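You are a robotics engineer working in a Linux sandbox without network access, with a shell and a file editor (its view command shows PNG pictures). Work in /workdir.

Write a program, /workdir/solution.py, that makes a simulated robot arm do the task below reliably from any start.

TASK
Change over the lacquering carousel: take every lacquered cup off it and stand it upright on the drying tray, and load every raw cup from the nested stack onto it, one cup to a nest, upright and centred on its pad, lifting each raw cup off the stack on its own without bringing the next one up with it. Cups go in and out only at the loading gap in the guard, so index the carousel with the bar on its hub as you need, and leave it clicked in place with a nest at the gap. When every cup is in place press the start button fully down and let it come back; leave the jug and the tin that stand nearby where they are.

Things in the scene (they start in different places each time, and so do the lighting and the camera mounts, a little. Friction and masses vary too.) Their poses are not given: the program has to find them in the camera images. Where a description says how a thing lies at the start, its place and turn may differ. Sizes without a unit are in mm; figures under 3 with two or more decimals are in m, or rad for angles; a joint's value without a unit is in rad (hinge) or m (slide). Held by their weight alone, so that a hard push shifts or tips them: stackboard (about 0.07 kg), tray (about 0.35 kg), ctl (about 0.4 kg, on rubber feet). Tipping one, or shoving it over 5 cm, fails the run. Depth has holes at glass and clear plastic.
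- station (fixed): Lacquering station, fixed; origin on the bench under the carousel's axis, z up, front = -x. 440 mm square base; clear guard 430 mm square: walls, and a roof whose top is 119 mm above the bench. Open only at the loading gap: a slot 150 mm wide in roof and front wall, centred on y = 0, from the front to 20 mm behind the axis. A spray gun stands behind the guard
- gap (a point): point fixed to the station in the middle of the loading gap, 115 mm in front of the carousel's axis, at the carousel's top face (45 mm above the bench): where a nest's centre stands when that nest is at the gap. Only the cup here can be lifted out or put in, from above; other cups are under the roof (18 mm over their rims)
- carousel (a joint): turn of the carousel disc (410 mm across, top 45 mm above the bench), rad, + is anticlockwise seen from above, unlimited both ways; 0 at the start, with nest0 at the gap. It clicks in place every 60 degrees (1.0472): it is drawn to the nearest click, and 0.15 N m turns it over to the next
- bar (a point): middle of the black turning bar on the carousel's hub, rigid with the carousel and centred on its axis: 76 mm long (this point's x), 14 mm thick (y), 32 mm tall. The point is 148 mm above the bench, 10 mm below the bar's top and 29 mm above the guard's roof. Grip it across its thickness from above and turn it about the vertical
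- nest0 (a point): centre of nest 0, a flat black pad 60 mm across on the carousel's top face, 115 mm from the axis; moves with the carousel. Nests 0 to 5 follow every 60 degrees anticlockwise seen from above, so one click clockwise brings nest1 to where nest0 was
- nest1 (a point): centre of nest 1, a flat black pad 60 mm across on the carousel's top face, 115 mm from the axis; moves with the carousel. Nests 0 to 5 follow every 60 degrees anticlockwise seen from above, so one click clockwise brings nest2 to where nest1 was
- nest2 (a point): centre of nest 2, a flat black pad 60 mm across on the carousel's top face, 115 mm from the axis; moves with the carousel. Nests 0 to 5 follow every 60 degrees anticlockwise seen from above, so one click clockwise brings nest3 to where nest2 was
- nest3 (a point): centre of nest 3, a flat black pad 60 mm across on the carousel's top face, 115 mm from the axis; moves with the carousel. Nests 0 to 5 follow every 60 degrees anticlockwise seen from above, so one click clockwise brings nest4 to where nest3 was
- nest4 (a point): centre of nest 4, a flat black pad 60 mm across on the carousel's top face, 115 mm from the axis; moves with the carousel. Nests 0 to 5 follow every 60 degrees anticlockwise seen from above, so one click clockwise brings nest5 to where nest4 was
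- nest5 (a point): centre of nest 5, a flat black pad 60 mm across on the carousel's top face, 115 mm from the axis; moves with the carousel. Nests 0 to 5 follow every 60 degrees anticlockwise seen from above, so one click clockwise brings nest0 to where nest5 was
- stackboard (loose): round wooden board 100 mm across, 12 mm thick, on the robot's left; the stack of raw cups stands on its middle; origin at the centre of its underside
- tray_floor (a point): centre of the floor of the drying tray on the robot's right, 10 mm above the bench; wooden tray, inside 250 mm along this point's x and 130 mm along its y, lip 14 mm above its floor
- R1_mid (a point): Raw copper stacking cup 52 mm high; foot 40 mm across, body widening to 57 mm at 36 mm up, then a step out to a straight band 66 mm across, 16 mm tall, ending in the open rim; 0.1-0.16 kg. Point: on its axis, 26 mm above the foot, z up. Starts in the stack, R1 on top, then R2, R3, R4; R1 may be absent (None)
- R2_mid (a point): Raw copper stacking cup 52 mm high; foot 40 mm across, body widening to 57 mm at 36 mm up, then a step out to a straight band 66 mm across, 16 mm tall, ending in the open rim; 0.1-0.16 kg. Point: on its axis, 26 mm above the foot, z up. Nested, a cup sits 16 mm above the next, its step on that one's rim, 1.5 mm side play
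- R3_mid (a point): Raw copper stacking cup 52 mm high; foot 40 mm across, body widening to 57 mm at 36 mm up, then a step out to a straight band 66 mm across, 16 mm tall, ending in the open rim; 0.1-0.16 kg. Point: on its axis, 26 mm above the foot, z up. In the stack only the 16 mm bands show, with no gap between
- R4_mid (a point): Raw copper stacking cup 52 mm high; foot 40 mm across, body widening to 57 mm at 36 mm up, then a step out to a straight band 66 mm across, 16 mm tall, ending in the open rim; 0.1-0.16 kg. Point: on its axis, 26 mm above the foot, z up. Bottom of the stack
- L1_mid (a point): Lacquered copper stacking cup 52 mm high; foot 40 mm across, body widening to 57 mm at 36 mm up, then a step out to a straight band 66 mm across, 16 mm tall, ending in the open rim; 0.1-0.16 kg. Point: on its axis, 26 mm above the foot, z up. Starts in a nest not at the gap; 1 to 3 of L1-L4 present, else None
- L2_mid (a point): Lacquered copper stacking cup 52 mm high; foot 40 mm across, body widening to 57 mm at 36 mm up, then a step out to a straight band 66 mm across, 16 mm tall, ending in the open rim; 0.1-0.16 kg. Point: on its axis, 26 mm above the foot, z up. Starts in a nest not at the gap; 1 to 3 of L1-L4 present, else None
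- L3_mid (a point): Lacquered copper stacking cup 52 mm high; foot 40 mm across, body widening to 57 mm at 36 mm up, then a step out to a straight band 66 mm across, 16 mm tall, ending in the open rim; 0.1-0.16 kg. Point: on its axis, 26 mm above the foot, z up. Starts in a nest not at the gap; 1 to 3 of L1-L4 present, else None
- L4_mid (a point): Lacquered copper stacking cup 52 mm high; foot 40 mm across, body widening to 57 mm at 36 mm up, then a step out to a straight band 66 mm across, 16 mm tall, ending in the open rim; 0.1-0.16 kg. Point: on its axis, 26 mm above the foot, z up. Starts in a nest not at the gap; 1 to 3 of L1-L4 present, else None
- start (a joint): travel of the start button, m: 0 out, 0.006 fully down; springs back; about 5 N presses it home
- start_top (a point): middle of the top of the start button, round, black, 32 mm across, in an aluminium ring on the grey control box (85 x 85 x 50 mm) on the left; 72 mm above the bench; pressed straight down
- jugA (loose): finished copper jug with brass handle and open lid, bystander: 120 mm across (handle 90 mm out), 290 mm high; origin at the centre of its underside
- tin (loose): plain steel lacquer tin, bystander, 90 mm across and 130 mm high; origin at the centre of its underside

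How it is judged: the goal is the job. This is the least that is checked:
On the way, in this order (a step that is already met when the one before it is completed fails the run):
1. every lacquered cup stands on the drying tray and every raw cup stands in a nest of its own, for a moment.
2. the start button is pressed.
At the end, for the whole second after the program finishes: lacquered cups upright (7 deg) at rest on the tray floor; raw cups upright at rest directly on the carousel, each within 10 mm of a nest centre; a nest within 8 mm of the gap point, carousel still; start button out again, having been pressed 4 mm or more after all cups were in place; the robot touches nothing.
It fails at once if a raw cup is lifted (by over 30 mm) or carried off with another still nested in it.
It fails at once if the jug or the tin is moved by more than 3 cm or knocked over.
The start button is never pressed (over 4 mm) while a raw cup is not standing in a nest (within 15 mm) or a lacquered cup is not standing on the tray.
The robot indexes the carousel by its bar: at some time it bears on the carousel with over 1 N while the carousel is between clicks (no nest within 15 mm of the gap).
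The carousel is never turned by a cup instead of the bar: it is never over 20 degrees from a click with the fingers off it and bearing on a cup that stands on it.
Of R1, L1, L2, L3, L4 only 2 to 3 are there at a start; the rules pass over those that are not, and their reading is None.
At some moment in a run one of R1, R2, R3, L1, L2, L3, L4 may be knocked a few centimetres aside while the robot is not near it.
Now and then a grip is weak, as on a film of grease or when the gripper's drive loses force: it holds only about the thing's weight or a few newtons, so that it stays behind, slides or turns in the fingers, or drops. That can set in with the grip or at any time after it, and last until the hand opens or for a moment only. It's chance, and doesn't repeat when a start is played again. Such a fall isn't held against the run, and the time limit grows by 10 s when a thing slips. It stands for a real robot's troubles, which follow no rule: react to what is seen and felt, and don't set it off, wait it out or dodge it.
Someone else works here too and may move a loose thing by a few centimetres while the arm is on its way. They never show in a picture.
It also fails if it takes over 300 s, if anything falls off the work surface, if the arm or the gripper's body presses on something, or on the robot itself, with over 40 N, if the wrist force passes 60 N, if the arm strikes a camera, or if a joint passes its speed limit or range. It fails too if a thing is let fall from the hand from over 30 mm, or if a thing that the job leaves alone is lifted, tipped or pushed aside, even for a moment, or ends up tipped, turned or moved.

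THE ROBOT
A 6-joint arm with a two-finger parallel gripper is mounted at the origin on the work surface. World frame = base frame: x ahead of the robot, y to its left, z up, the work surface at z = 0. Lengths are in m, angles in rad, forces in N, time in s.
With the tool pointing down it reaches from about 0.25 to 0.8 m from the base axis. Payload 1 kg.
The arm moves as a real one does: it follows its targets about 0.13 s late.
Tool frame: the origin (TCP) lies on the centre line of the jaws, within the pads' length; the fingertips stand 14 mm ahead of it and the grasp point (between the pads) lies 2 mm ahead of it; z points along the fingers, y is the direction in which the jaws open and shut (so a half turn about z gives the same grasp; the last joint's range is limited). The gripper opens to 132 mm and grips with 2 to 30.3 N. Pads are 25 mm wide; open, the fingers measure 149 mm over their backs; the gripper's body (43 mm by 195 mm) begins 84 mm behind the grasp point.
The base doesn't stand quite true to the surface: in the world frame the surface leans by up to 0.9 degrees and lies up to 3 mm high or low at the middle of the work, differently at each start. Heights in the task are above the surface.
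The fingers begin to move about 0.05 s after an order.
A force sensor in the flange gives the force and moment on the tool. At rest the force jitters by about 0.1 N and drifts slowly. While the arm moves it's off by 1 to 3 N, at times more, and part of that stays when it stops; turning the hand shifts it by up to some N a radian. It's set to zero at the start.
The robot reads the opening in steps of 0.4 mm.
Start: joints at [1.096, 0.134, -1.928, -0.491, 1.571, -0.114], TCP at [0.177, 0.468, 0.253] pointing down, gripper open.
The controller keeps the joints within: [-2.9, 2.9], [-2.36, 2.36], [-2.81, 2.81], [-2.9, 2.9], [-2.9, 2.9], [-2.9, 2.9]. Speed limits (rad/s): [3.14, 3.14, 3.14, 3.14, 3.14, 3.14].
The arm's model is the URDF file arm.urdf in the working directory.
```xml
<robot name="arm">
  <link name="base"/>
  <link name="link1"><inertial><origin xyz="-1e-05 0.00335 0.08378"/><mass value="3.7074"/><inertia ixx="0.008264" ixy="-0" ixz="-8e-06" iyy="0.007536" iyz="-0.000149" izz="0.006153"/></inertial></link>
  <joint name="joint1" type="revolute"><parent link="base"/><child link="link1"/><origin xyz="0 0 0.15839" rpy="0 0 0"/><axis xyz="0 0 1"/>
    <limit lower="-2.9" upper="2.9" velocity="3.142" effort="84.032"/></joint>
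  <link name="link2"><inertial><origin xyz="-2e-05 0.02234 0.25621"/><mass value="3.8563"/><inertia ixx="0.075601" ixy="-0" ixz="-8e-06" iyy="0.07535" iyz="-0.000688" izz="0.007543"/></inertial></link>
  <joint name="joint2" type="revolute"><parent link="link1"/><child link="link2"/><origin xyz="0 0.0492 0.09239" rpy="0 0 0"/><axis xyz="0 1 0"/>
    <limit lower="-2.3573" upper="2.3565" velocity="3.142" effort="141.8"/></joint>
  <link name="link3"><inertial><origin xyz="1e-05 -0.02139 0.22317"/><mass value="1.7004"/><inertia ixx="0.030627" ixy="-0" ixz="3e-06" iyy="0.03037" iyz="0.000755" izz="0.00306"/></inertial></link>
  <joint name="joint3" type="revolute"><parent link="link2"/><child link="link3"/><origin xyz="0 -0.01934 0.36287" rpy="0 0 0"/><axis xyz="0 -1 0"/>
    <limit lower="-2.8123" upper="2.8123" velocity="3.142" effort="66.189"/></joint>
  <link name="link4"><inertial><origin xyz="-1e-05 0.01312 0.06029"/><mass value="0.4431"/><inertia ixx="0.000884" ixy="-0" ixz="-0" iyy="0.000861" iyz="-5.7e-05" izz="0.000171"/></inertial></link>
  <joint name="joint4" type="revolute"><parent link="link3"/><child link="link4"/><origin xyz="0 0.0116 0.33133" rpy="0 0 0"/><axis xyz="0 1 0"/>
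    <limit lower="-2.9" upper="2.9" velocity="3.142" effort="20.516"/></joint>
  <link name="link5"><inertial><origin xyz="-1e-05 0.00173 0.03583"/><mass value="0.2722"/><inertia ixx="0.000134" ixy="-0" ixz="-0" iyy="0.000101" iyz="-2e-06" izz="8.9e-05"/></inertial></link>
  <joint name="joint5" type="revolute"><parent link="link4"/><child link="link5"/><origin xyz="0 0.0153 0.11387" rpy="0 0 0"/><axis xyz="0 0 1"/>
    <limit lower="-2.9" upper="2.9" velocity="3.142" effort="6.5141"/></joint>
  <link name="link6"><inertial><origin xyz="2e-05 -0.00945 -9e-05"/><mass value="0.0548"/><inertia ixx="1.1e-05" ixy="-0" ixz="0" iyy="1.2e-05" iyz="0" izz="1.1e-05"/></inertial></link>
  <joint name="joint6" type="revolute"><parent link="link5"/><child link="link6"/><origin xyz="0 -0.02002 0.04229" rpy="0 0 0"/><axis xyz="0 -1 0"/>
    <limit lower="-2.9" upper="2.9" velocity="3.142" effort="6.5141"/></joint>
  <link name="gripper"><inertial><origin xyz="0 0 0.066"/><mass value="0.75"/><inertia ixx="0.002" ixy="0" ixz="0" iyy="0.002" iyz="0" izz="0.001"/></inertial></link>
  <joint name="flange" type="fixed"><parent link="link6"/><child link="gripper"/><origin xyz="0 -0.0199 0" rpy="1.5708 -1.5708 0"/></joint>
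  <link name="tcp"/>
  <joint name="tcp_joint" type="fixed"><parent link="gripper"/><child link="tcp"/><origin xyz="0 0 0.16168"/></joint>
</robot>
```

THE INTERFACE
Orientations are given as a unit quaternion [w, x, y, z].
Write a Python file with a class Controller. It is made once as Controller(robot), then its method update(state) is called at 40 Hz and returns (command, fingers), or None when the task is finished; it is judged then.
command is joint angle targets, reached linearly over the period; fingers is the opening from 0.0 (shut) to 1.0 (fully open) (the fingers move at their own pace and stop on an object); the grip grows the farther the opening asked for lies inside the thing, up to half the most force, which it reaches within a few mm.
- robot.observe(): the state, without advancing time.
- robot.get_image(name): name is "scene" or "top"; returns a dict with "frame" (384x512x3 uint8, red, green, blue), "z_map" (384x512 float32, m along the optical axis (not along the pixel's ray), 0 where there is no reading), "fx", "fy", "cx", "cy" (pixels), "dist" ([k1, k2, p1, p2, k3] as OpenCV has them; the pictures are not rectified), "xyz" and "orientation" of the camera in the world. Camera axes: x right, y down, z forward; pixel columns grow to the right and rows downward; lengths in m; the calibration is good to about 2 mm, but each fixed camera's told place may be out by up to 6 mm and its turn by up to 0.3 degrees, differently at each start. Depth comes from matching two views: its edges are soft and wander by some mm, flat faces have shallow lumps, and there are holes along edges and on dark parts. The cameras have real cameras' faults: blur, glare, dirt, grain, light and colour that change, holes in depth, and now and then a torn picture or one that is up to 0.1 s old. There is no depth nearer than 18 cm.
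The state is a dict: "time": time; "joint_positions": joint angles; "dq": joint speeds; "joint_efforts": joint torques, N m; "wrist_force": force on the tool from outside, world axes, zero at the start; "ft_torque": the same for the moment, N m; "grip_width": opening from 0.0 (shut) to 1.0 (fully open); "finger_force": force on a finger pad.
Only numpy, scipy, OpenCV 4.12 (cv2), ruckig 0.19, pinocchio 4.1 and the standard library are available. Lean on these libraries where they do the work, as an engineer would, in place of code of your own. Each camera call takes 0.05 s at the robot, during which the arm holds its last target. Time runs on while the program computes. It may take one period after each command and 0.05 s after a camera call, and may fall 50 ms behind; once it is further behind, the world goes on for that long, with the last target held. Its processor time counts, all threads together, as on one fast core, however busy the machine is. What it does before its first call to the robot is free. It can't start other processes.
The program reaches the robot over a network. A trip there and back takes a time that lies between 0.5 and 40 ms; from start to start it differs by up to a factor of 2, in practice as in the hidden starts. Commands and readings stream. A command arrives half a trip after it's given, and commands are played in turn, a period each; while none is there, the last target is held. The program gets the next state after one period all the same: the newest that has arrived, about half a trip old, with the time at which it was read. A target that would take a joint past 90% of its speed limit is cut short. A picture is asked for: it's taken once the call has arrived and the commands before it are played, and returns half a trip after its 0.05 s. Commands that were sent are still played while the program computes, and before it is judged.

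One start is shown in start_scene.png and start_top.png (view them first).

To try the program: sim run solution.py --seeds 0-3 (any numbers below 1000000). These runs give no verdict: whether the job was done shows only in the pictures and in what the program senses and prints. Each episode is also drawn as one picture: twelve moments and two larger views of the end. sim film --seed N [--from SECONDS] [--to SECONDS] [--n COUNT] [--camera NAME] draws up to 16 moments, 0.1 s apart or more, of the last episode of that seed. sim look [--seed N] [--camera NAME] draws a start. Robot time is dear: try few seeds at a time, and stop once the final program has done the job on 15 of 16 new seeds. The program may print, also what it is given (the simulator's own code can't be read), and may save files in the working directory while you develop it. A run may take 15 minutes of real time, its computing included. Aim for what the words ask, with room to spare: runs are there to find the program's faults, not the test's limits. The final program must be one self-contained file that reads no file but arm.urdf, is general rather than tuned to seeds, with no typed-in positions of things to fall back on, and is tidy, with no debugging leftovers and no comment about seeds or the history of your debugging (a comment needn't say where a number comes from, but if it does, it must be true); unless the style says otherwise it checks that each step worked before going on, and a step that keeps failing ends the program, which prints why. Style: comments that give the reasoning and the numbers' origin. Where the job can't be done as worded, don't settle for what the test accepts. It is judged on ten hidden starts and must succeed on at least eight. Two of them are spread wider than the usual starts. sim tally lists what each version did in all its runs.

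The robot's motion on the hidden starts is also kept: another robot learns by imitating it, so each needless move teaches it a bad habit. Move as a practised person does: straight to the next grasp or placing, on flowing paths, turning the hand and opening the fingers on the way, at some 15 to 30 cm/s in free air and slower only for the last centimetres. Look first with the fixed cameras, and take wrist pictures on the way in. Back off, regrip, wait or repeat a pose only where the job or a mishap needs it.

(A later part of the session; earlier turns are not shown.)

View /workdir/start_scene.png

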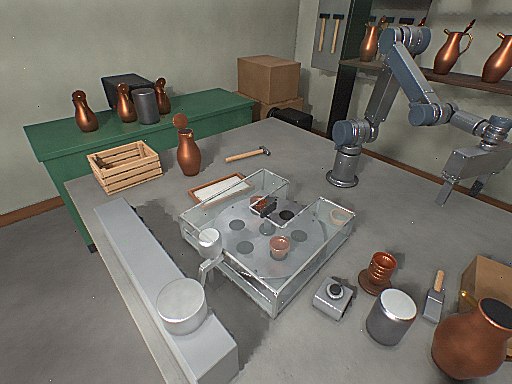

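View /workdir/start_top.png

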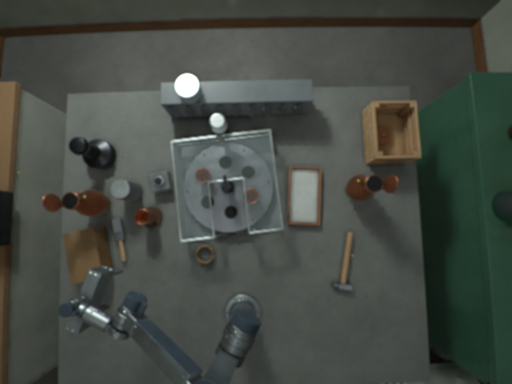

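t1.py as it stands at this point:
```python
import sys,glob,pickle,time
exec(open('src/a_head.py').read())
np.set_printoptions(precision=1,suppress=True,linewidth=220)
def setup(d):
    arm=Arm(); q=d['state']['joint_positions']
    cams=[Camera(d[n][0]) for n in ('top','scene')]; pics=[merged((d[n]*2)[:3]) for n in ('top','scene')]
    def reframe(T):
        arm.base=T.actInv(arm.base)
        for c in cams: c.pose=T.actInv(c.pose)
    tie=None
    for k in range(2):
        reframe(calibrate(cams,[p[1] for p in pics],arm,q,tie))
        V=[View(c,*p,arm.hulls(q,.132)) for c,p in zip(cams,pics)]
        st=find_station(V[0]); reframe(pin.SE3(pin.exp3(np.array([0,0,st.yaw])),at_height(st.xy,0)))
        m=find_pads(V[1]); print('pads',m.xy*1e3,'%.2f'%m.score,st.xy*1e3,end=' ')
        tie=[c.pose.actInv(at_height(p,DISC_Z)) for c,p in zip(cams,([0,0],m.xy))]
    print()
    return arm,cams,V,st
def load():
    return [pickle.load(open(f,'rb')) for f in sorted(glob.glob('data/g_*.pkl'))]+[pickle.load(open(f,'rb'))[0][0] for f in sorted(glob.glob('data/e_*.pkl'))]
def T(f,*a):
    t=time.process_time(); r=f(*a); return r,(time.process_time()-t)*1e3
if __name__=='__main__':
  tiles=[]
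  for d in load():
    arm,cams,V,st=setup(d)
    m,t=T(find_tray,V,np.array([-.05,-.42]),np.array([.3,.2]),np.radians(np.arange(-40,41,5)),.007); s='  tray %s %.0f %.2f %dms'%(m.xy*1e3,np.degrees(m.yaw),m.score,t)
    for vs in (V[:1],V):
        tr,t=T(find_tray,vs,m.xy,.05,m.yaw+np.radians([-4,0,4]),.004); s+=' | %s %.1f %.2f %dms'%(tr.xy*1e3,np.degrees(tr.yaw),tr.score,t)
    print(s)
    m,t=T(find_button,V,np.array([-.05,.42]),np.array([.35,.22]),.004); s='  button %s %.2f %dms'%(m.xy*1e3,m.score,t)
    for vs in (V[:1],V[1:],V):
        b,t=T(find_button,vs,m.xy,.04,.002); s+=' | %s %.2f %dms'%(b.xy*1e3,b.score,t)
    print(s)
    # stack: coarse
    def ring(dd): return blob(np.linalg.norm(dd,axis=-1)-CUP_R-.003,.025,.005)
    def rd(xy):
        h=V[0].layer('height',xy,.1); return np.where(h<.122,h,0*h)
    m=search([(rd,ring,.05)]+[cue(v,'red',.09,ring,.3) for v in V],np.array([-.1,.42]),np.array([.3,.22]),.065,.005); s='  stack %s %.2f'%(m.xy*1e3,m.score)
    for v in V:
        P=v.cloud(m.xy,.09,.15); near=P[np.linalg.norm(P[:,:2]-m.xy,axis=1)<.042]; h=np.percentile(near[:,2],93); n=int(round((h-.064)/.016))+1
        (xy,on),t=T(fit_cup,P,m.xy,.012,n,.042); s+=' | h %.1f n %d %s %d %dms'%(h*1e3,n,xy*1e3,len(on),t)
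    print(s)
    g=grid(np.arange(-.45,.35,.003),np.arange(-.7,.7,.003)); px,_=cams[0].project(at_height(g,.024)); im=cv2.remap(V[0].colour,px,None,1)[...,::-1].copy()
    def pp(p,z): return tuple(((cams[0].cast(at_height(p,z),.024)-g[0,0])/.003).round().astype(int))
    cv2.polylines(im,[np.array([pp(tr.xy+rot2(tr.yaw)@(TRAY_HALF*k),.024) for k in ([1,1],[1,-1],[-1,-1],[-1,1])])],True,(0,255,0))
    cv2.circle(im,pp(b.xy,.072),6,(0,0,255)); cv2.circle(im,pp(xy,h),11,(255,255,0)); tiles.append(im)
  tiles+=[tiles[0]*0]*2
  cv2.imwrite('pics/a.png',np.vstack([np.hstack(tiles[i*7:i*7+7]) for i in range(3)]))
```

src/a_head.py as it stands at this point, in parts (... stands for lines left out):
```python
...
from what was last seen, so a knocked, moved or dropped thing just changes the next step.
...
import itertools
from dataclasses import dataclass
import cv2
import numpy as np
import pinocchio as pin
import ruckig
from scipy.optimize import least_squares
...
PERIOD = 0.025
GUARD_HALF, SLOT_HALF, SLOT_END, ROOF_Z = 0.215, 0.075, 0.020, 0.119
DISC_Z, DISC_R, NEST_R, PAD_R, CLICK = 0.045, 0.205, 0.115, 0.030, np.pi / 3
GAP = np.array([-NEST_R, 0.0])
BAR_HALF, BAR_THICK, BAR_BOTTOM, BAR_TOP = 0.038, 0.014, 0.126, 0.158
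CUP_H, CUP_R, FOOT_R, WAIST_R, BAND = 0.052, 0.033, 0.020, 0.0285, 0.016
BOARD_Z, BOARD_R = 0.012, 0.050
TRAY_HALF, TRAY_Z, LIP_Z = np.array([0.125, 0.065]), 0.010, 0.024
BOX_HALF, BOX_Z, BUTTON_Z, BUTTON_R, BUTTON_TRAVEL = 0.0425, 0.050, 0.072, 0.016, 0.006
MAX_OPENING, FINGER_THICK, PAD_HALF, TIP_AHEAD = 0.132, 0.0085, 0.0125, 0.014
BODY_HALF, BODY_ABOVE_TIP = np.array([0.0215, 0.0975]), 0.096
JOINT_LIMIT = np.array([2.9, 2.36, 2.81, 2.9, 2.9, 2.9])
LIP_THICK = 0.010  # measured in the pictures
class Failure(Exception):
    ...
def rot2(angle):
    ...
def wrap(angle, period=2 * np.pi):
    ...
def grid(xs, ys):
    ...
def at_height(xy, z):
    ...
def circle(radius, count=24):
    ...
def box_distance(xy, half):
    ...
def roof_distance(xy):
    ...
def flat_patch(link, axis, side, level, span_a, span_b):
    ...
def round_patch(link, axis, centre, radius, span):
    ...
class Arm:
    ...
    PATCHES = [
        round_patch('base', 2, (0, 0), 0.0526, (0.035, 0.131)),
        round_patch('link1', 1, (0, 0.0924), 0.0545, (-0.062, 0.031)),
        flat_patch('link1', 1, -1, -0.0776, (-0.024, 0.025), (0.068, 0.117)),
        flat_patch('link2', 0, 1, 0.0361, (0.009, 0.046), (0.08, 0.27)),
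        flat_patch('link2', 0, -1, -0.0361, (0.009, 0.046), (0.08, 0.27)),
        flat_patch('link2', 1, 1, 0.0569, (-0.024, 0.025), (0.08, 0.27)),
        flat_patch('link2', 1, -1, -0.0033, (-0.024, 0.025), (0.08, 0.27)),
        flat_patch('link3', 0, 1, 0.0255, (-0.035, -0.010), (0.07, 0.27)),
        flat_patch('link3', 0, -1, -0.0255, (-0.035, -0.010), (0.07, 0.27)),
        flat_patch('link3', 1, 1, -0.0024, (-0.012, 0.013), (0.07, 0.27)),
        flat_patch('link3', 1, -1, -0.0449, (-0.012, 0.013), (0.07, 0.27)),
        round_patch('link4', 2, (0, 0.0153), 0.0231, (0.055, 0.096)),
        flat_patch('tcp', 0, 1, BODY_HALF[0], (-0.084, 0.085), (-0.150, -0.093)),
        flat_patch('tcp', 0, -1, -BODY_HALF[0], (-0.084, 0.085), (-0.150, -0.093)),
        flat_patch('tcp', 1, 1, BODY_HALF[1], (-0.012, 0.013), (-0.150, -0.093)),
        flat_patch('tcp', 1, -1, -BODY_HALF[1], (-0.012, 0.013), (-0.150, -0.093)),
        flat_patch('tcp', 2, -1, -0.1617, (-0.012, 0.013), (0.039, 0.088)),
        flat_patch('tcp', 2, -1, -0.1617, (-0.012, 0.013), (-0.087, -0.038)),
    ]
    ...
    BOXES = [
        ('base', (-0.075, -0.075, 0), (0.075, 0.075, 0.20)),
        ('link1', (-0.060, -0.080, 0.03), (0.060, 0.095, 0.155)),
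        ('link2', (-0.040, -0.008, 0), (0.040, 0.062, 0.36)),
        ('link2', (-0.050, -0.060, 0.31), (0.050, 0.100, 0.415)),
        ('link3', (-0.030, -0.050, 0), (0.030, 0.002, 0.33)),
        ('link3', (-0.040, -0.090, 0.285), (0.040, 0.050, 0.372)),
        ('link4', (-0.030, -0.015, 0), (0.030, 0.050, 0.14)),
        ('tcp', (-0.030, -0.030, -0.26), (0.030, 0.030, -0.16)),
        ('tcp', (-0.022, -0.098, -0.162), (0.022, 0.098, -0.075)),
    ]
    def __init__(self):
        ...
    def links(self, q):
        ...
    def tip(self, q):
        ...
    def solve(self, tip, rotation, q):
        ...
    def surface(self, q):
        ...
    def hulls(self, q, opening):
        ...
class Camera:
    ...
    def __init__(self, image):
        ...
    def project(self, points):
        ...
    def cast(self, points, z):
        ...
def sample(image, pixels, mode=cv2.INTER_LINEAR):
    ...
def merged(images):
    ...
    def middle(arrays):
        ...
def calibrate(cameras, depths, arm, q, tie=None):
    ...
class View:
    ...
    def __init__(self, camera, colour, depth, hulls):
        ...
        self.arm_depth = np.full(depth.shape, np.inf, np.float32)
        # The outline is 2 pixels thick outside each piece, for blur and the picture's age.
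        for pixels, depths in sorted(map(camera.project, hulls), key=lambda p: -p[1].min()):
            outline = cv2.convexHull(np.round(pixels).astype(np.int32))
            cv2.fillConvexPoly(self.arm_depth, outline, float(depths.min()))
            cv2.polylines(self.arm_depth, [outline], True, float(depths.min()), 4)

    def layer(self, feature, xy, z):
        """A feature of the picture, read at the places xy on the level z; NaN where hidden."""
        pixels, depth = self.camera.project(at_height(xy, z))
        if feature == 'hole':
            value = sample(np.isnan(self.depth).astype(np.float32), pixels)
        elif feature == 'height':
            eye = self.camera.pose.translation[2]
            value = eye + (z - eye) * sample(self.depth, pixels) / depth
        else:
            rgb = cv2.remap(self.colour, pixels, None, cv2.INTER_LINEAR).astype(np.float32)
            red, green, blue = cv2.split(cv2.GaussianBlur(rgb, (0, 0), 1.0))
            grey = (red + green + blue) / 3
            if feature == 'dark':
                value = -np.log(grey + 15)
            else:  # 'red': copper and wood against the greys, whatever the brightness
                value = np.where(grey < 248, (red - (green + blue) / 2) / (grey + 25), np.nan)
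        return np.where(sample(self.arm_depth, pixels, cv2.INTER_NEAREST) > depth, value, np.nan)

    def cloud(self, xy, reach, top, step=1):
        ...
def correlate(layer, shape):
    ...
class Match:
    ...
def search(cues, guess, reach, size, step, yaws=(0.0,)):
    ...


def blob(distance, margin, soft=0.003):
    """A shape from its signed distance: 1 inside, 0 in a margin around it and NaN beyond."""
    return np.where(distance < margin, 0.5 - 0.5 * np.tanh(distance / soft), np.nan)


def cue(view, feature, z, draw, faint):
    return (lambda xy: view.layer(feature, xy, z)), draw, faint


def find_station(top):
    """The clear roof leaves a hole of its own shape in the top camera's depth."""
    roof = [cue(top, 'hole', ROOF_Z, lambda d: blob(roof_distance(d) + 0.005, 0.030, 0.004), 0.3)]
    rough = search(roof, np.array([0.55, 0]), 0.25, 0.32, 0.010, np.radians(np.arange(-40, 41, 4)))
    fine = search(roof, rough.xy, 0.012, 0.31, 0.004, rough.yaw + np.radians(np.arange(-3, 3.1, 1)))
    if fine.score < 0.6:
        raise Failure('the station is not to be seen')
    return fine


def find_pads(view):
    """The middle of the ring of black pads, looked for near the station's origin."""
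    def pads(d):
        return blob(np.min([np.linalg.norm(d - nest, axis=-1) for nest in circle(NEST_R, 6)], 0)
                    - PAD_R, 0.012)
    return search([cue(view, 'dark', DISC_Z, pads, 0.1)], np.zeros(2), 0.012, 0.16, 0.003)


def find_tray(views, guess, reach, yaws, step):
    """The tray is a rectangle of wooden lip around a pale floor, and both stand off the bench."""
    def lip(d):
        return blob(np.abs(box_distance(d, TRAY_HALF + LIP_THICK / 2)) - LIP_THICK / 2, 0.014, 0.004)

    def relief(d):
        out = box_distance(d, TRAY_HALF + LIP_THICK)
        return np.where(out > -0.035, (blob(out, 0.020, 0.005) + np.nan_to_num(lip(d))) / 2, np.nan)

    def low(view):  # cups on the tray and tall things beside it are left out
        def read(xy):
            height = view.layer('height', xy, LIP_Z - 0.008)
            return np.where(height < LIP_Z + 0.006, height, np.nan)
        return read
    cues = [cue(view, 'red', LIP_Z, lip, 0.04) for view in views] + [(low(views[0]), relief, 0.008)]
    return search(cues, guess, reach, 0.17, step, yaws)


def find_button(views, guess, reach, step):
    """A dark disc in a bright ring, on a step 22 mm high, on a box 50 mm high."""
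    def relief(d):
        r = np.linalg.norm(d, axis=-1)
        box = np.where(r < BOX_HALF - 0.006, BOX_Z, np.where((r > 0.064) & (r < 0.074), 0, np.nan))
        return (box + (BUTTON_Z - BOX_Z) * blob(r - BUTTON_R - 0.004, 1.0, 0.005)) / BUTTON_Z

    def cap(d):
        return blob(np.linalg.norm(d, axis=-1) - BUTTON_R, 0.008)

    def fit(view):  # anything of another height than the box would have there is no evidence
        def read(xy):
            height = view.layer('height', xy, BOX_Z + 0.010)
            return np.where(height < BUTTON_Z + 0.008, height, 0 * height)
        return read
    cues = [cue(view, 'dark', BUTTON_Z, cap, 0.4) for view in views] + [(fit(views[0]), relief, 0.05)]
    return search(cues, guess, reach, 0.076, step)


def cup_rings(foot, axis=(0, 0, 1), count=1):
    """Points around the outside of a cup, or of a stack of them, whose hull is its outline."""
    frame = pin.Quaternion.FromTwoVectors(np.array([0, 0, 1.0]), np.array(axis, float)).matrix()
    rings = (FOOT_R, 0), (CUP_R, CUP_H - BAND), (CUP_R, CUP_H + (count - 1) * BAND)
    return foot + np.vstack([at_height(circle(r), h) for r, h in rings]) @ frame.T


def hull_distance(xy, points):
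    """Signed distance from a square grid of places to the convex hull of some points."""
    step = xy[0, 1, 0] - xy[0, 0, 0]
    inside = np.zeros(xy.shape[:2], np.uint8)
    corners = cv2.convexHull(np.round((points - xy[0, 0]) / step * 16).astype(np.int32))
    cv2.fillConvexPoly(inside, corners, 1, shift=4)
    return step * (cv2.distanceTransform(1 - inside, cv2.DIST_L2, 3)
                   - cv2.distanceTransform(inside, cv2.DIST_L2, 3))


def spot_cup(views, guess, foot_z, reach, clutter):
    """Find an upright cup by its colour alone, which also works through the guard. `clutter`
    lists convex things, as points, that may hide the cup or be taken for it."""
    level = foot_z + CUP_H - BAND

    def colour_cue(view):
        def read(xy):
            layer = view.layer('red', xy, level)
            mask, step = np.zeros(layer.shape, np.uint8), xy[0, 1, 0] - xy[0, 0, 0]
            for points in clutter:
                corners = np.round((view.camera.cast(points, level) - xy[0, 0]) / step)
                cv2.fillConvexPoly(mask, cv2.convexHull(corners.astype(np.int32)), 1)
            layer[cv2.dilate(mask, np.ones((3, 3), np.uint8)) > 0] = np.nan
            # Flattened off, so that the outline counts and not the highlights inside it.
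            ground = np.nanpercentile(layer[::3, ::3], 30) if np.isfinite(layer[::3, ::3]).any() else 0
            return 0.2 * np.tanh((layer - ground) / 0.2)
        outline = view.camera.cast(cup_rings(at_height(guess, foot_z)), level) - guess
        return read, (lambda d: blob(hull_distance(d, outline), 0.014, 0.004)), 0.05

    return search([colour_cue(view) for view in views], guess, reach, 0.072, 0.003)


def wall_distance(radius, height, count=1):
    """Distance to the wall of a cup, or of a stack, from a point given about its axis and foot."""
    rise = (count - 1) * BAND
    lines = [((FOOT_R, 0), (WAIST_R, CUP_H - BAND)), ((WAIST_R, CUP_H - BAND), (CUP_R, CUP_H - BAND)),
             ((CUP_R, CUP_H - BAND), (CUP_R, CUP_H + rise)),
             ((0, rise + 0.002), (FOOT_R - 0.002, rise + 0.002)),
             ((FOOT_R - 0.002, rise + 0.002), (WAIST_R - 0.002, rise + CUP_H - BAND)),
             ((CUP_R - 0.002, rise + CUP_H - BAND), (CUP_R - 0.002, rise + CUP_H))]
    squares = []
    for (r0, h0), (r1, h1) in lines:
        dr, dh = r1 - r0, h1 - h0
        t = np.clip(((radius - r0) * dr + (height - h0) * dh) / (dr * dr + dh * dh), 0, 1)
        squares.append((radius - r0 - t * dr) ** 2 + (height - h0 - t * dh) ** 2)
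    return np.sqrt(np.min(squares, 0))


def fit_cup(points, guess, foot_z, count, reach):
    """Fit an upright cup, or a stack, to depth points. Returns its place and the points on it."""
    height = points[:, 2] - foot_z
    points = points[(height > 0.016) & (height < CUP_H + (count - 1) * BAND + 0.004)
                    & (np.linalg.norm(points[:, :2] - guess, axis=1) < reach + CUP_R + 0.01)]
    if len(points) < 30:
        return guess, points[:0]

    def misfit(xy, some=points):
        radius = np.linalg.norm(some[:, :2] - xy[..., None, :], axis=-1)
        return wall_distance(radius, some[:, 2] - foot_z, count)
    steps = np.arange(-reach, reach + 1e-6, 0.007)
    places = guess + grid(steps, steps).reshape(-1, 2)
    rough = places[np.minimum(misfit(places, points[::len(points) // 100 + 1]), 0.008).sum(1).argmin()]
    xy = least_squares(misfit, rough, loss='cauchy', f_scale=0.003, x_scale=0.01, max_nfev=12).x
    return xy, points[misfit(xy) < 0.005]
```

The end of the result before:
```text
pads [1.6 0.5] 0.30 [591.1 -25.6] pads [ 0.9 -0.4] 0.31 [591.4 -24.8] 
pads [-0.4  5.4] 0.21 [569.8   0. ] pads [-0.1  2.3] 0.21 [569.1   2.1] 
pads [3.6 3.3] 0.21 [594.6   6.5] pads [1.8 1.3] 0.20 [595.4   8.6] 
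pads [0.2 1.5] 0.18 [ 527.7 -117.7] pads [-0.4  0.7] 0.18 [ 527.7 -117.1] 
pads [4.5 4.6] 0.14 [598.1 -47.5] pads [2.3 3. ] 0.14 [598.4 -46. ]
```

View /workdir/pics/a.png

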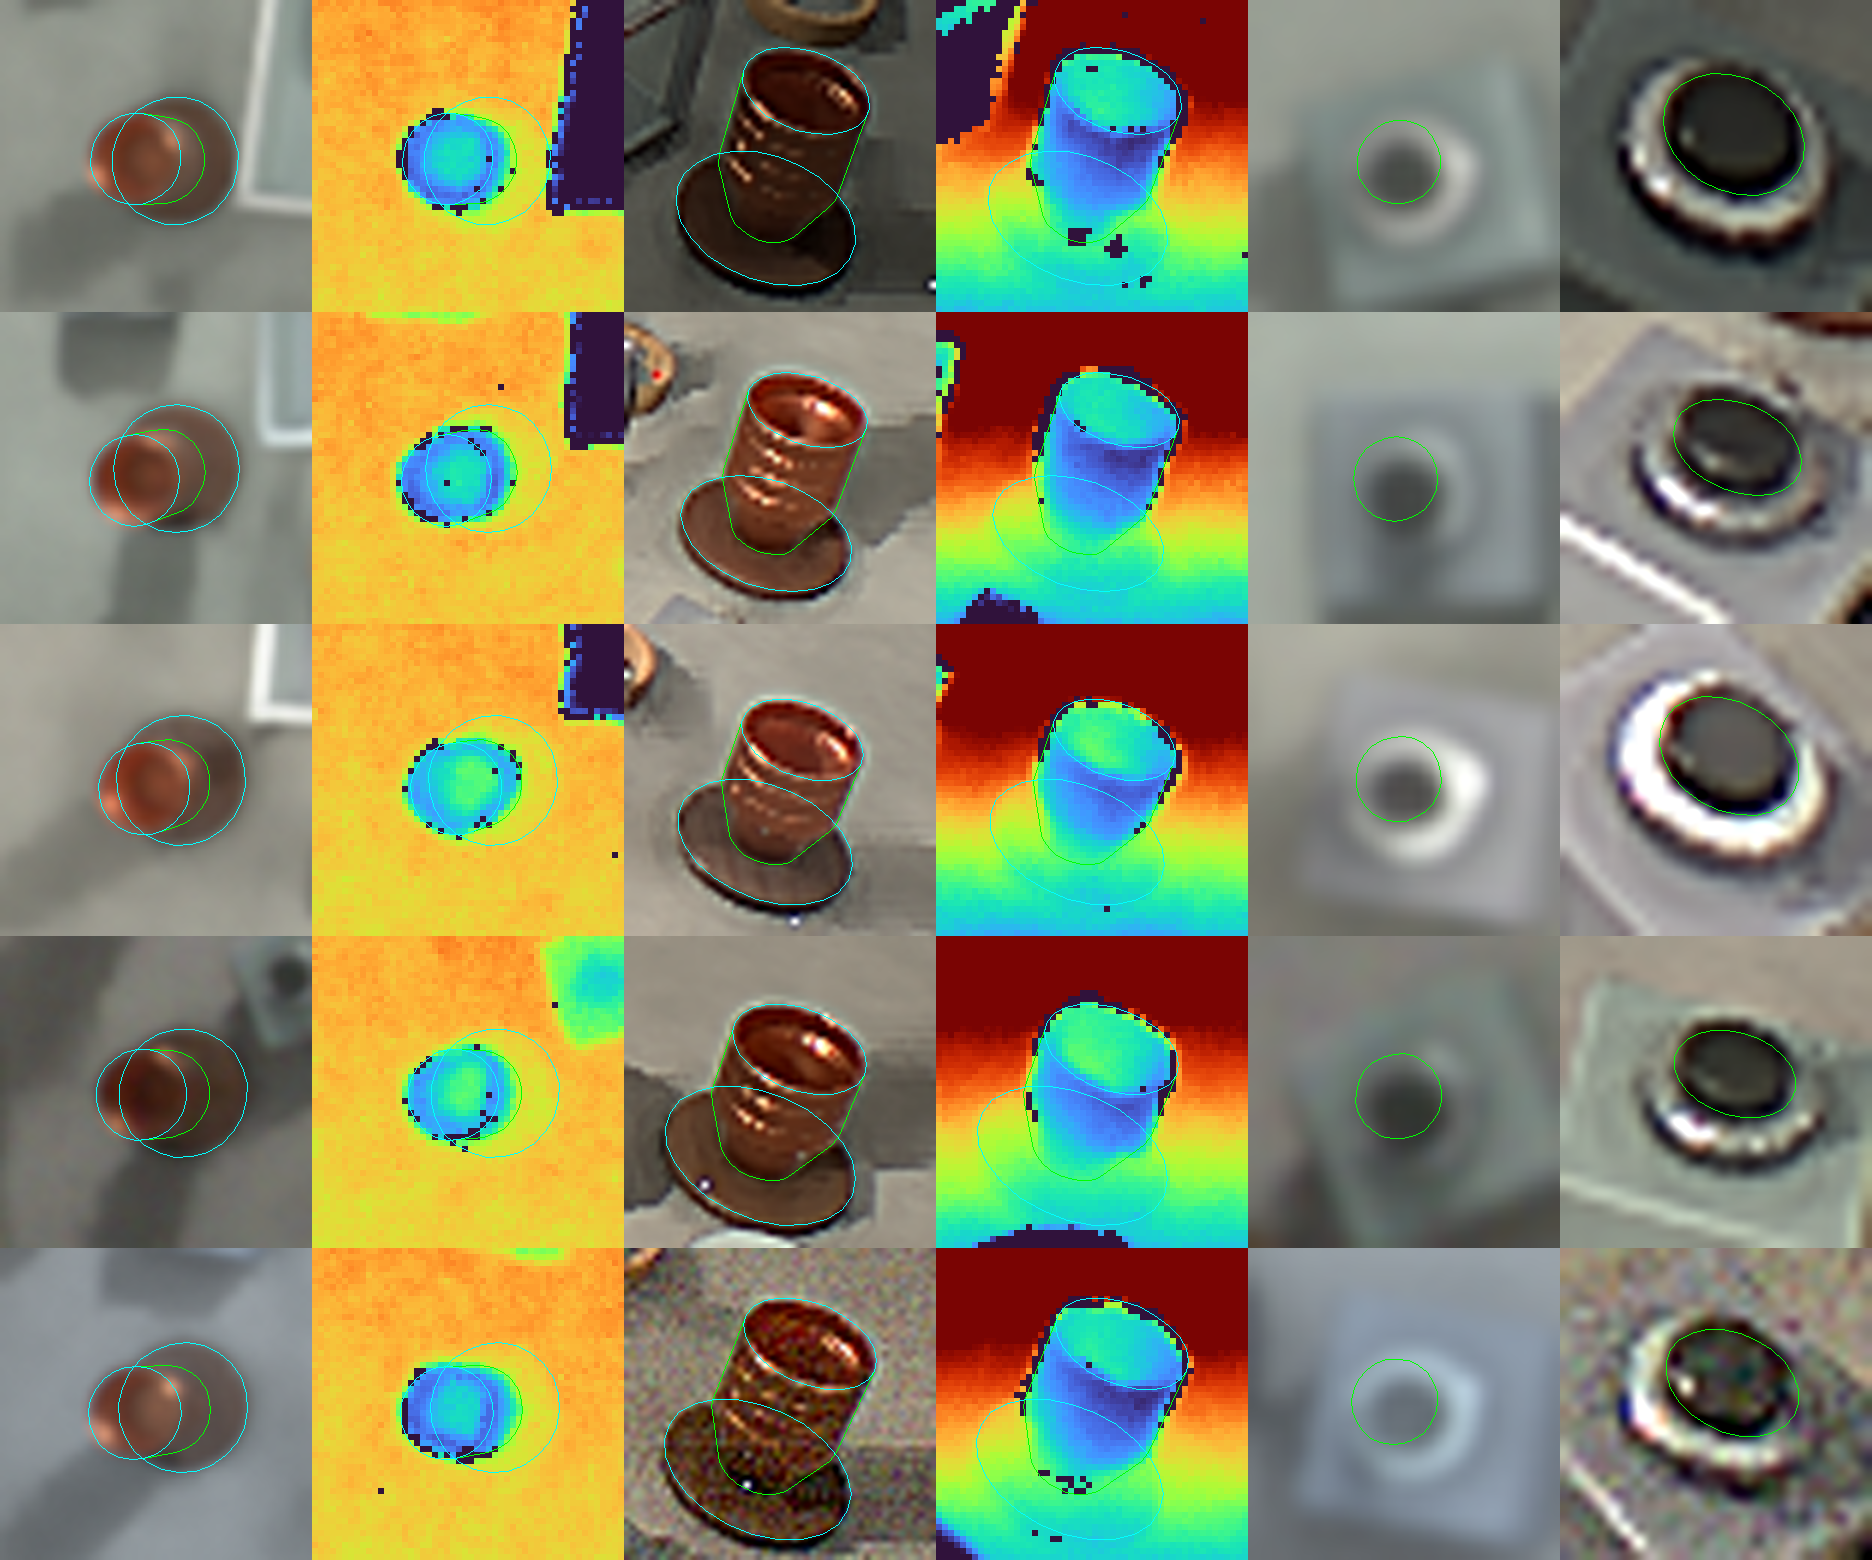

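```bash
cd /workdir; python3 - <<'E'
s=open('src/a_head.py').read()
a=s.index('def find_pads'); b=s.index('def wall_distance')
s=s[:a]+'''def find_pads(view):
    """How far from where they belong a view shows the carousel's empty black pads."""
    pad = [cue(view, 'dark', DISC_Z, lambda d: blob(np.linalg.norm(d, axis=-1) - PAD_R, 0.012), 0.1)]
    found = [(search(pad, nest, 0.012, 0.044, 0.002), nest) for nest in circle(NEST_R, 6)]
    offsets = [match.xy - nest for match, nest in found if match.score > 1.5]
    return np.median(offsets, 0) if offsets else None


def find_tray(views, guess, reach, yaws, step, clutter=()):
    """The tray is a rectangle of wooden lip around a pale floor, and both stand off the bench."""
    def lip_distance(d):
        return np.abs(box_distance(d, TRAY_HALF + LIP_THICK / 2)) - LIP_THICK / 2

    def lip(view):  # a slanting view also shows the lip's sides, down to the floor
        side = (view.camera.cast(at_height(guess, TRAY_Z), LIP_Z) - guess) @ rot2(np.mean(yaws))
        return lambda d: blob(np.minimum(lip_distance(d), np.minimum(
            lip_distance(d - side / 2), lip_distance(d - side))), 0.014, 0.004)

    def relief(d):
        out = box_distance(d, TRAY_HALF + LIP_THICK)
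        shape = blob(out, 0.020, 0.005) + blob(lip_distance(d), 1.0, 0.004)
        return np.where(out > -0.035, shape / 2, np.nan)

    def low(xy):  # cups on the tray and tall things beside it are left out
        height = views[0].layer('height', xy, LIP_Z - 0.008, clutter)
        return np.where(height < LIP_Z + 0.006, height, np.nan)
    cues = [cue(view, 'red', LIP_Z, lip(view), 0.04, clutter) for view in views]
    return search(cues + [(low, relief, 0.008)], guess, reach, (0.175, 0.115), step, yaws)


def find_button(views, guess, reach, step):
    """A dark cap in a bright ring, on a box whose height marks it out from other dark spots."""
    def relief(d):
        r = np.linalg.norm(d, axis=-1)
        box = np.where(r < BOX_HALF - 0.006, BOX_Z, np.where((r > 0.064) & (r < 0.074), 0, np.nan))
        return (box + (BUTTON_Z - BOX_Z) * blob(r - BUTTON_R - 0.004, 1.0, 0.005)) / BUTTON_Z

    def cap(d):
        return blob(np.linalg.norm(d, axis=-1) - BUTTON_R, 0.008)

    def low(xy):  # anything taller than the button is something else
        height = views[0].layer('height', xy, BOX_Z + 0.010)
        return np.where(height < BUTTON_Z + 0.008, height, 0 * height)
    # The cap's side shows too, so the dark patch is centred about 4 mm below its top.
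    cues = [cue(view, 'dark', BUTTON_Z - 0.004, cap, 0.4) for view in views]
    return search(cues + [(low, relief, 0.05)], guess, reach, 0.076, step)


def find_stack(views, guess, reach):
    """Roughly: a copper disc of a cup's width, raised, but lower than the tin and the jugs."""
    def disc(d):
        return blob(np.linalg.norm(d, axis=-1) - CUP_R - 0.003, 0.025, 0.005)

    def low(xy):
        height = views[0].layer('height', xy, 0.09)
        return np.where(height < 0.120, height, 0 * height)
    cues = [cue(view, 'red', 0.09, disc, 0.3) for view in views]
    return search(cues + [(low, disc, 0.05)], guess, reach, 0.065, 0.005)


def cup_rings(foot, axis=(0, 0, 1), count=1):
    """Points around the outside of a cup, or of a stack of them, whose hull is its outline."""
    frame = pin.Quaternion.FromTwoVectors(np.array([0, 0, 1.0]), np.array(axis, float)).matrix()
    rings = (FOOT_R, 0), (CUP_R, CUP_H - BAND), (CUP_R, CUP_H + (count - 1) * BAND)
    return foot + np.vstack([at_height(circle(r), h) for r, h in rings]) @ frame.T


def board_rings(xy, radius=BOARD_R):
    return np.vstack([at_height(xy + circle(radius), z) for z in (0, BOARD_Z)])


def hull_distance(xy, points):
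    """Signed distance from places to the convex hull of some points (short of it off corners)."""
    corners = cv2.convexHull(points.astype(np.float32))[:, 0].astype(float)
    edges = np.roll(corners, -1, 0) - corners
    normals = edges[:, ::-1] * [1, -1] / np.linalg.norm(edges, axis=1, keepdims=True)
    return (xy @ normals.T - (corners * normals).sum(1)).max(-1)


def copper_cue(view, guess, level, solids, clutter=(), ignore=None):
    """Compare a view's colour with the outline of convex solids, given by their points when
    standing at the guess. Colour also works through the guard, where there is no depth."""
    def read(xy):  # flattened off, so that the outline counts and not the highlights inside it
        layer = view.layer('red', xy, level, clutter)
        some = layer[::3, ::3][np.isfinite(layer[::3, ::3])]
        return 0.2 * np.tanh((layer - (np.percentile(some, 30) if len(some) else 0)) / 0.2)

    def outside(d, points):
        return hull_distance(d, view.camera.cast(points, level) - guess)

    def draw(d):
        distance = np.min([outside(d, points) for points in solids], 0)
        shape = blob(distance, 0.014, 0.004)
        if ignore is not None:
            shape[(outside(d, ignore) < 0) & (distance > -0.004)] = np.nan
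        return shape
    return read, draw, 0.05


def spot_cup(views, guess, foot_z, reach, clutter=(), count=1, ignore=None):
    """Find an upright cup, or a stack, by its outline."""
    solids, level = [cup_rings(at_height(guess, foot_z), count=count)], foot_z + 0.008 * (count + 3)
    return search([copper_cue(view, guess, level, solids, clutter, ignore) for view in views],
                  guess, reach, 0.064 + 0.008 * count, 0.003)


def spot_stack(views, guess, count, reach):
    """The same for the stack together with its board, which is of much the same colour."""
    solids = [cup_rings(at_height(guess, BOARD_Z), count=count), board_rings(guess)]
    return search([copper_cue(view, guess, 0.05, solids) for view in views], guess, reach, 0.11, 0.003)


'''+s[b:]
s=s.replace('''def cue(view, feature, z, draw, faint):
    return (lambda xy: view.layer(feature, xy, z)), draw, faint''','''def cue(view, feature, z, draw, faint, clutter=()):
    return (lambda xy: view.layer(feature, xy, z, clutter)), draw, faint''')
s=s.replace('''    def layer(self, feature, xy, z):
        """A feature of the picture, read at the places xy on the level z; NaN where hidden."""
''','''    def layer(self, feature, xy, z, clutter=()):
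        """A feature of the picture, read on a grid of places on the level z. It is NaN behind the
        arm and in line with `clutter`: convex things, as points, that would mislead."""
''')
s=s.replace('''        return np.where(sample(self.arm_depth, pixels, cv2.INTER_NEAREST) > depth, value, np.nan)
''','''        mask, step = np.zeros(value.shape, np.uint8), xy[0, 1, 0] - xy[0, 0, 0]
        for points in clutter:
            corners = np.round((self.camera.cast(points, z) - xy[0, 0]) / step).astype(np.int32)
            cv2.fillConvexPoly(mask, cv2.convexHull(corners), 1)
        clear = cv2.dilate(mask, np.ones((3, 3), np.uint8)) == 0
        return np.where(clear & (sample(self.arm_depth, pixels, cv2.INTER_NEAREST) > depth),
                        value, np.nan)
''')
open('src/a_head.py','w').write(s)
s=open('t1.py').read().split("if __name__")[0]
s=s.replace("m=find_pads(V[1]); print('pads',m.xy*1e3,'%.2f'%m.score,st.xy*1e3,end=' ')","m=find_pads(V[1])").replace("m.xy))]","m))]").replace("    print()\n","")
s+='''
if __name__=='__main__':
  R=[]
  for d in load():
    arm,cams,V,st=setup(d)
    m,t=T(find_tray,V,np.array([-.05,-.42]),np.array([.3,.2]),np.radians(np.arange(-40,41,5)),.007); s='tray %.2f'%(m.score)
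    for vs in (V[:1],V):
        tr,t=T(find_tray,vs,m.xy,.05,m.yaw+np.radians([-4,0,4]),.005); s+=' | %s %.2f %dms'%((tr.xy-m.xy)*1e3,tr.score,t)
    m,t=T(find_button,V,np.array([-.05,.42]),np.array([.35,.22]),.004); s+='  button'
    for v in V:
        b=search([cue(v,'dark',.068,lambda d:blob(np.linalg.norm(d,axis=-1) - BUTTON_R, 0.008),.4)],m.xy,.02,.03,.002); s+=' | %s %.2f'%((b.xy-m.xy)*1e3,b.score)
    print(s)
    m=find_stack(V,np.array([-.1,.42]),np.array([.3,.22])); ms=[spot_stack(V,m.xy,n,.02) for n in (2,3,4)]; n=2+np.argmax([k.score for k in ms]); u=ms[n-2]
    a=[spot_stack([v],u.xy,n,.02).xy for v in V]
    o=[T(spot_cup,[v],u.xy,.012,.05,(),n,board_rings(u.xy,.058)) for v in V]
    xy,on=fit_cup(V[1].cloud(u.xy,.09,.15),u.xy,.012,n,.042)
    r=(np.array(a+[k[0].xy for k in o]+[xy])-u.xy).ravel()*1e3; R.append(r)
    print('     stack',n,[round(k.score,2) for k in ms],r,'%.2f %.2f %dms'%(o[0][0].score,o[1][0].score,o[1][1]))
  print('union top, union scene, outline top, outline scene, depth scene');print(np.mean(R,0),np.std(R,0))
'''
open('t1.py','w').write(s)
E
export OMP_NUM_THREADS=1 OPENBLAS_NUM_THREADS=1; python3 t1.py | sed 's/np.float64//g'
```

```text
tray 2.64 | [-0.2  0.1] 3.13 30ms | [-0.2  0.1] 3.53 46ms  button | [-1.7 -0.1] 1.57 | [1.8 0.1] 1.33
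     stack 3 [(3.14), (5.32), (3.64)] [ 0.4  2.6 -1.  -1.5 -1.5 -1.5 -1.5 -1.3  0.1 -0.1] 2.83 2.83 8ms
tray 1.47 | [-1.2  0.1] 1.83 30ms | [-0.9  0. ] 2.26 48ms  button | [-3.2  0.4] 0.19 | [0.8 0.4] 1.09
     stack 4 [(1.05), (1.6), (2.52)] [-0.6  6.4 -1.1 -1.7 -0.   4.9  1.5 -0.5  2.6  0.1] 2.47 2.83 8ms
tray 3.83 | [-0.4  0.2] 3.34 25ms | [-0.2  0.2] 4.41 46ms  button | [-1.3  0.9] 1.16 | [ 2.2 -0.3] 1.43
     stack 4 [(2.21), (2.99), (4.34)] [-0.8  2.2 -0.4 -3.1 -4.5  1.5  2.8 -0.7  1.  -2.7] 2.83 2.12 9ms
tray 2.90 | [-0.7 -0.5] 3.05 22ms | [-0.5  0.1] 4.01 34ms  button | [-3.5 -1.1] 1.21 | [ 1.2 -0.5] 1.15
     stack 4 [(2.4), (3.14), (5.16)] [-0.1  2.  -0.3 -0.8 -2.  -1.5 -1.5 -0.8  0.5  0. ] 2.83 2.83 8ms
tray 2.86 | [-1.4 -0.5] 2.84 25ms | [-0.7  0. ] 3.57 42ms  button | [-0.9 -0.3] 0.88 | [ 1.3 -0. ] 1.34
     stack 3 [(2.35), (3.96), (3.35)] [-0.4  3.7 -0.5 -2.2 -1.5  1.5 -0.8 -1.5  1.4 -0.3] 2.83 2.83 5ms
tray 2.22 | [0.1 0.7] 2.67 30ms | [0.2 0.8] 2.99 44ms  button | [-3.2 -0.9] 1.55 | [ 1.5 -0.2] 1.33
     stack 3 [(2.83), (4.78), (3.72)] [ 0.2  2.1 -0.5 -1.3 -4.5  1.5 -1.5 -0.9  0.3 -0.3] 2.83 2.83 8ms
tray 2.85 | [-0.7 -0.1] 3.21 28ms | [-0.4 -0.1] 3.47 42ms  button | [-0.1 -1.8] 0.33 | [1.2 0.5] 0.98
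     stack 4 [(1.67), (2.21), (3.67)] [-0.6  4.5 -0.8 -1.8 -1.5  1.5  0.6 -0.9  0.4  0.2] 2.83 2.83 7ms
tray 2.75 | [-0.4 -0.1] 3.11 28ms | [-0.  -0.1] 3.56 43ms  button | [-2.8  0.1] 1.64 | [ 3.1 -0.5] 1.39
     stack 4 [(1.2), (1.8), (2.56)] [-0.1  0.5 -3.5 -9.3 -1.5  0.9 -4.6 -9.  -0.5 -4.8] 2.83 1.38 7ms
tray 3.45 | [ 0.5 -0.7] 3.61 28ms | [ 0.7 -0.5] 4.99 41ms  button | [-2.5  2.2] 0.59 | [ 1.3 -0.3] 1.04
     stack 3 [(2.09), (3.91), (3.14)] [ 1.9  5.2 -1.5 -0.8 -1.5  4.5 -1.5 -0.2  0.7  1.5] 2.83 2.83 7ms
tray 2.73 | [-0.2 -0.1] 3.49 25ms | [-0. -0.] 3.99 40ms  button | [-0.4  1.8] 1.58 | [1.9 1. ] 1.18
     stack 4 [(1.16), (1.76), (2.47)] [ 0.1  1.2 -5.4 -9.4 -0.7  0.9 -2.  -6.   1.2 -5.3] 2.64 2.83 7ms
tray 2.75 | [-0.4  0.6] 3.37 24ms | [-0.3  0.6] 3.83 33ms  button | [-1.9 -1.8] 0.56 | [ 0.7 -0.3] 1.16
     stack 4 [(1.73), (2.34), (3.96)] [ 0.1  3.7 -0.  -0.9 -1.5  1.5  1.5 -0.3  1.   0.6] 2.83 2.83 7ms
tray 2.66 | [-0.1 -0.3] 3.29 22ms | [ 0.1 -0.4] 3.77 33ms  button | [-1.3  1.7] 1.02 | [3.4 2.1] 0.87
     stack 3 [(2.67), (4.33), (3.62)] [ 1.2  2.  -3.  -2.6 -1.5  1.5 -1.5 -1.7  0.9 -1. ] 2.83 2.83 5ms
tray 2.20 | [-0.5 -0.1] 3.11 31ms | [-0.2 -0.2] 3.54 39ms  button | [-0.5 -0.7] 1.33 | [ 2.9 -0.4] 1.04
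     stack 4 [(1.85), (2.53), (2.53)] [ 0.1  0.4  0.6 -5.1 -1.1 -3.8  6.9 -3.5 -1.5  0.1] 2.66 0.69 6ms
tray 2.09 | [-0.5  0.9] 2.85 22ms | [-0.3  0.8] 3.33 39ms  button | [-1.4  0.1] 1.92 | [2.1 0.4] 1.17
     stack 4 [(1.87), (2.33), (4.43)] [ 0.5  4.9 -0.3 -0.9 -1.5  4.5 -1.3 -0.7  0.6 -0.3] 2.83 2.83 6ms
tray 2.34 | [-0.1 -0.1] 3.28 33ms | [-0.  -0.2] 3.68 45ms  button | [-1.1 -2. ] 1.28 | [ 1.9 -0.2] 1.26
     stack 3 [(3.17), (4.37), (3.36)] [-0.   1.3 -0.8 -2.4 -4.5 -1.5  0.4 -0.8  0.5 -0.5] 2.83 1.59 5ms
tray 2.20 | [-0.9 -0.3] 2.88 24ms | [-0.7  0. ] 3.67 32ms  button | [-3.2 -0.6] 1.07 | [1.9 1.4] 1.40
     stack 3 [(2.36), (3.41), (2.79)] [ 0.9  1.3 -4.4 -2.8 -1.5 -1.5 -1.5 -2.6 -0.5 -0.9] 2.83 2.83 6ms
tray 2.02 | [-1.1  0.7] 2.21 23ms | [-0.3  0.5] 2.86 41ms  button | [-0.2 -0.1] 1.17 | [ 1.8 -0.1] 1.04
     stack 3 [(2.89), (4.8), (3.86)] [ 0.3  2.1 -2.9 -2.1 -4.5  1.5 -1.5 -1.5 -0.5  0.8] 2.83 2.83 7ms
tray 2.92 | [-1.1 -0.4] 2.53 27ms | [-0.9  0. ] 3.32 41ms  button | [-0.7 -0.4] 0.97 | [1.3 0.4] 1.12
     stack 3 [(2.75), (3.96), (3.54)] [ 0.1  1.5 -2.2 -4.7 -4.5  1.5 -1.2 -3.4  0.  -1.3] 2.83 2.83 7ms
tray 2.97 | [-0.8 -0.9] 2.60 29ms | [-0.1 -0.1] 3.81 43ms  button | [-3.3  0.2] 1.57 | [1.5 0.5] 1.44
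     stack 3 [(2.87), (4.94), (3.46)] [-0.5  2.6  0.3 -1.3 -4.5  1.5  0.1 -1.5  1.9 -0.5] 2.83 2.83 8ms
union top, union scene, outline top, outline scene, depth scene
[ 0.1  2.6 -1.5 -2.9 -2.3  1.  -0.4 -2.   0.5 -0.8] [0.6 1.6 1.6 2.5 1.5 2.2 2.3 2.2 0.9 1.7]
```

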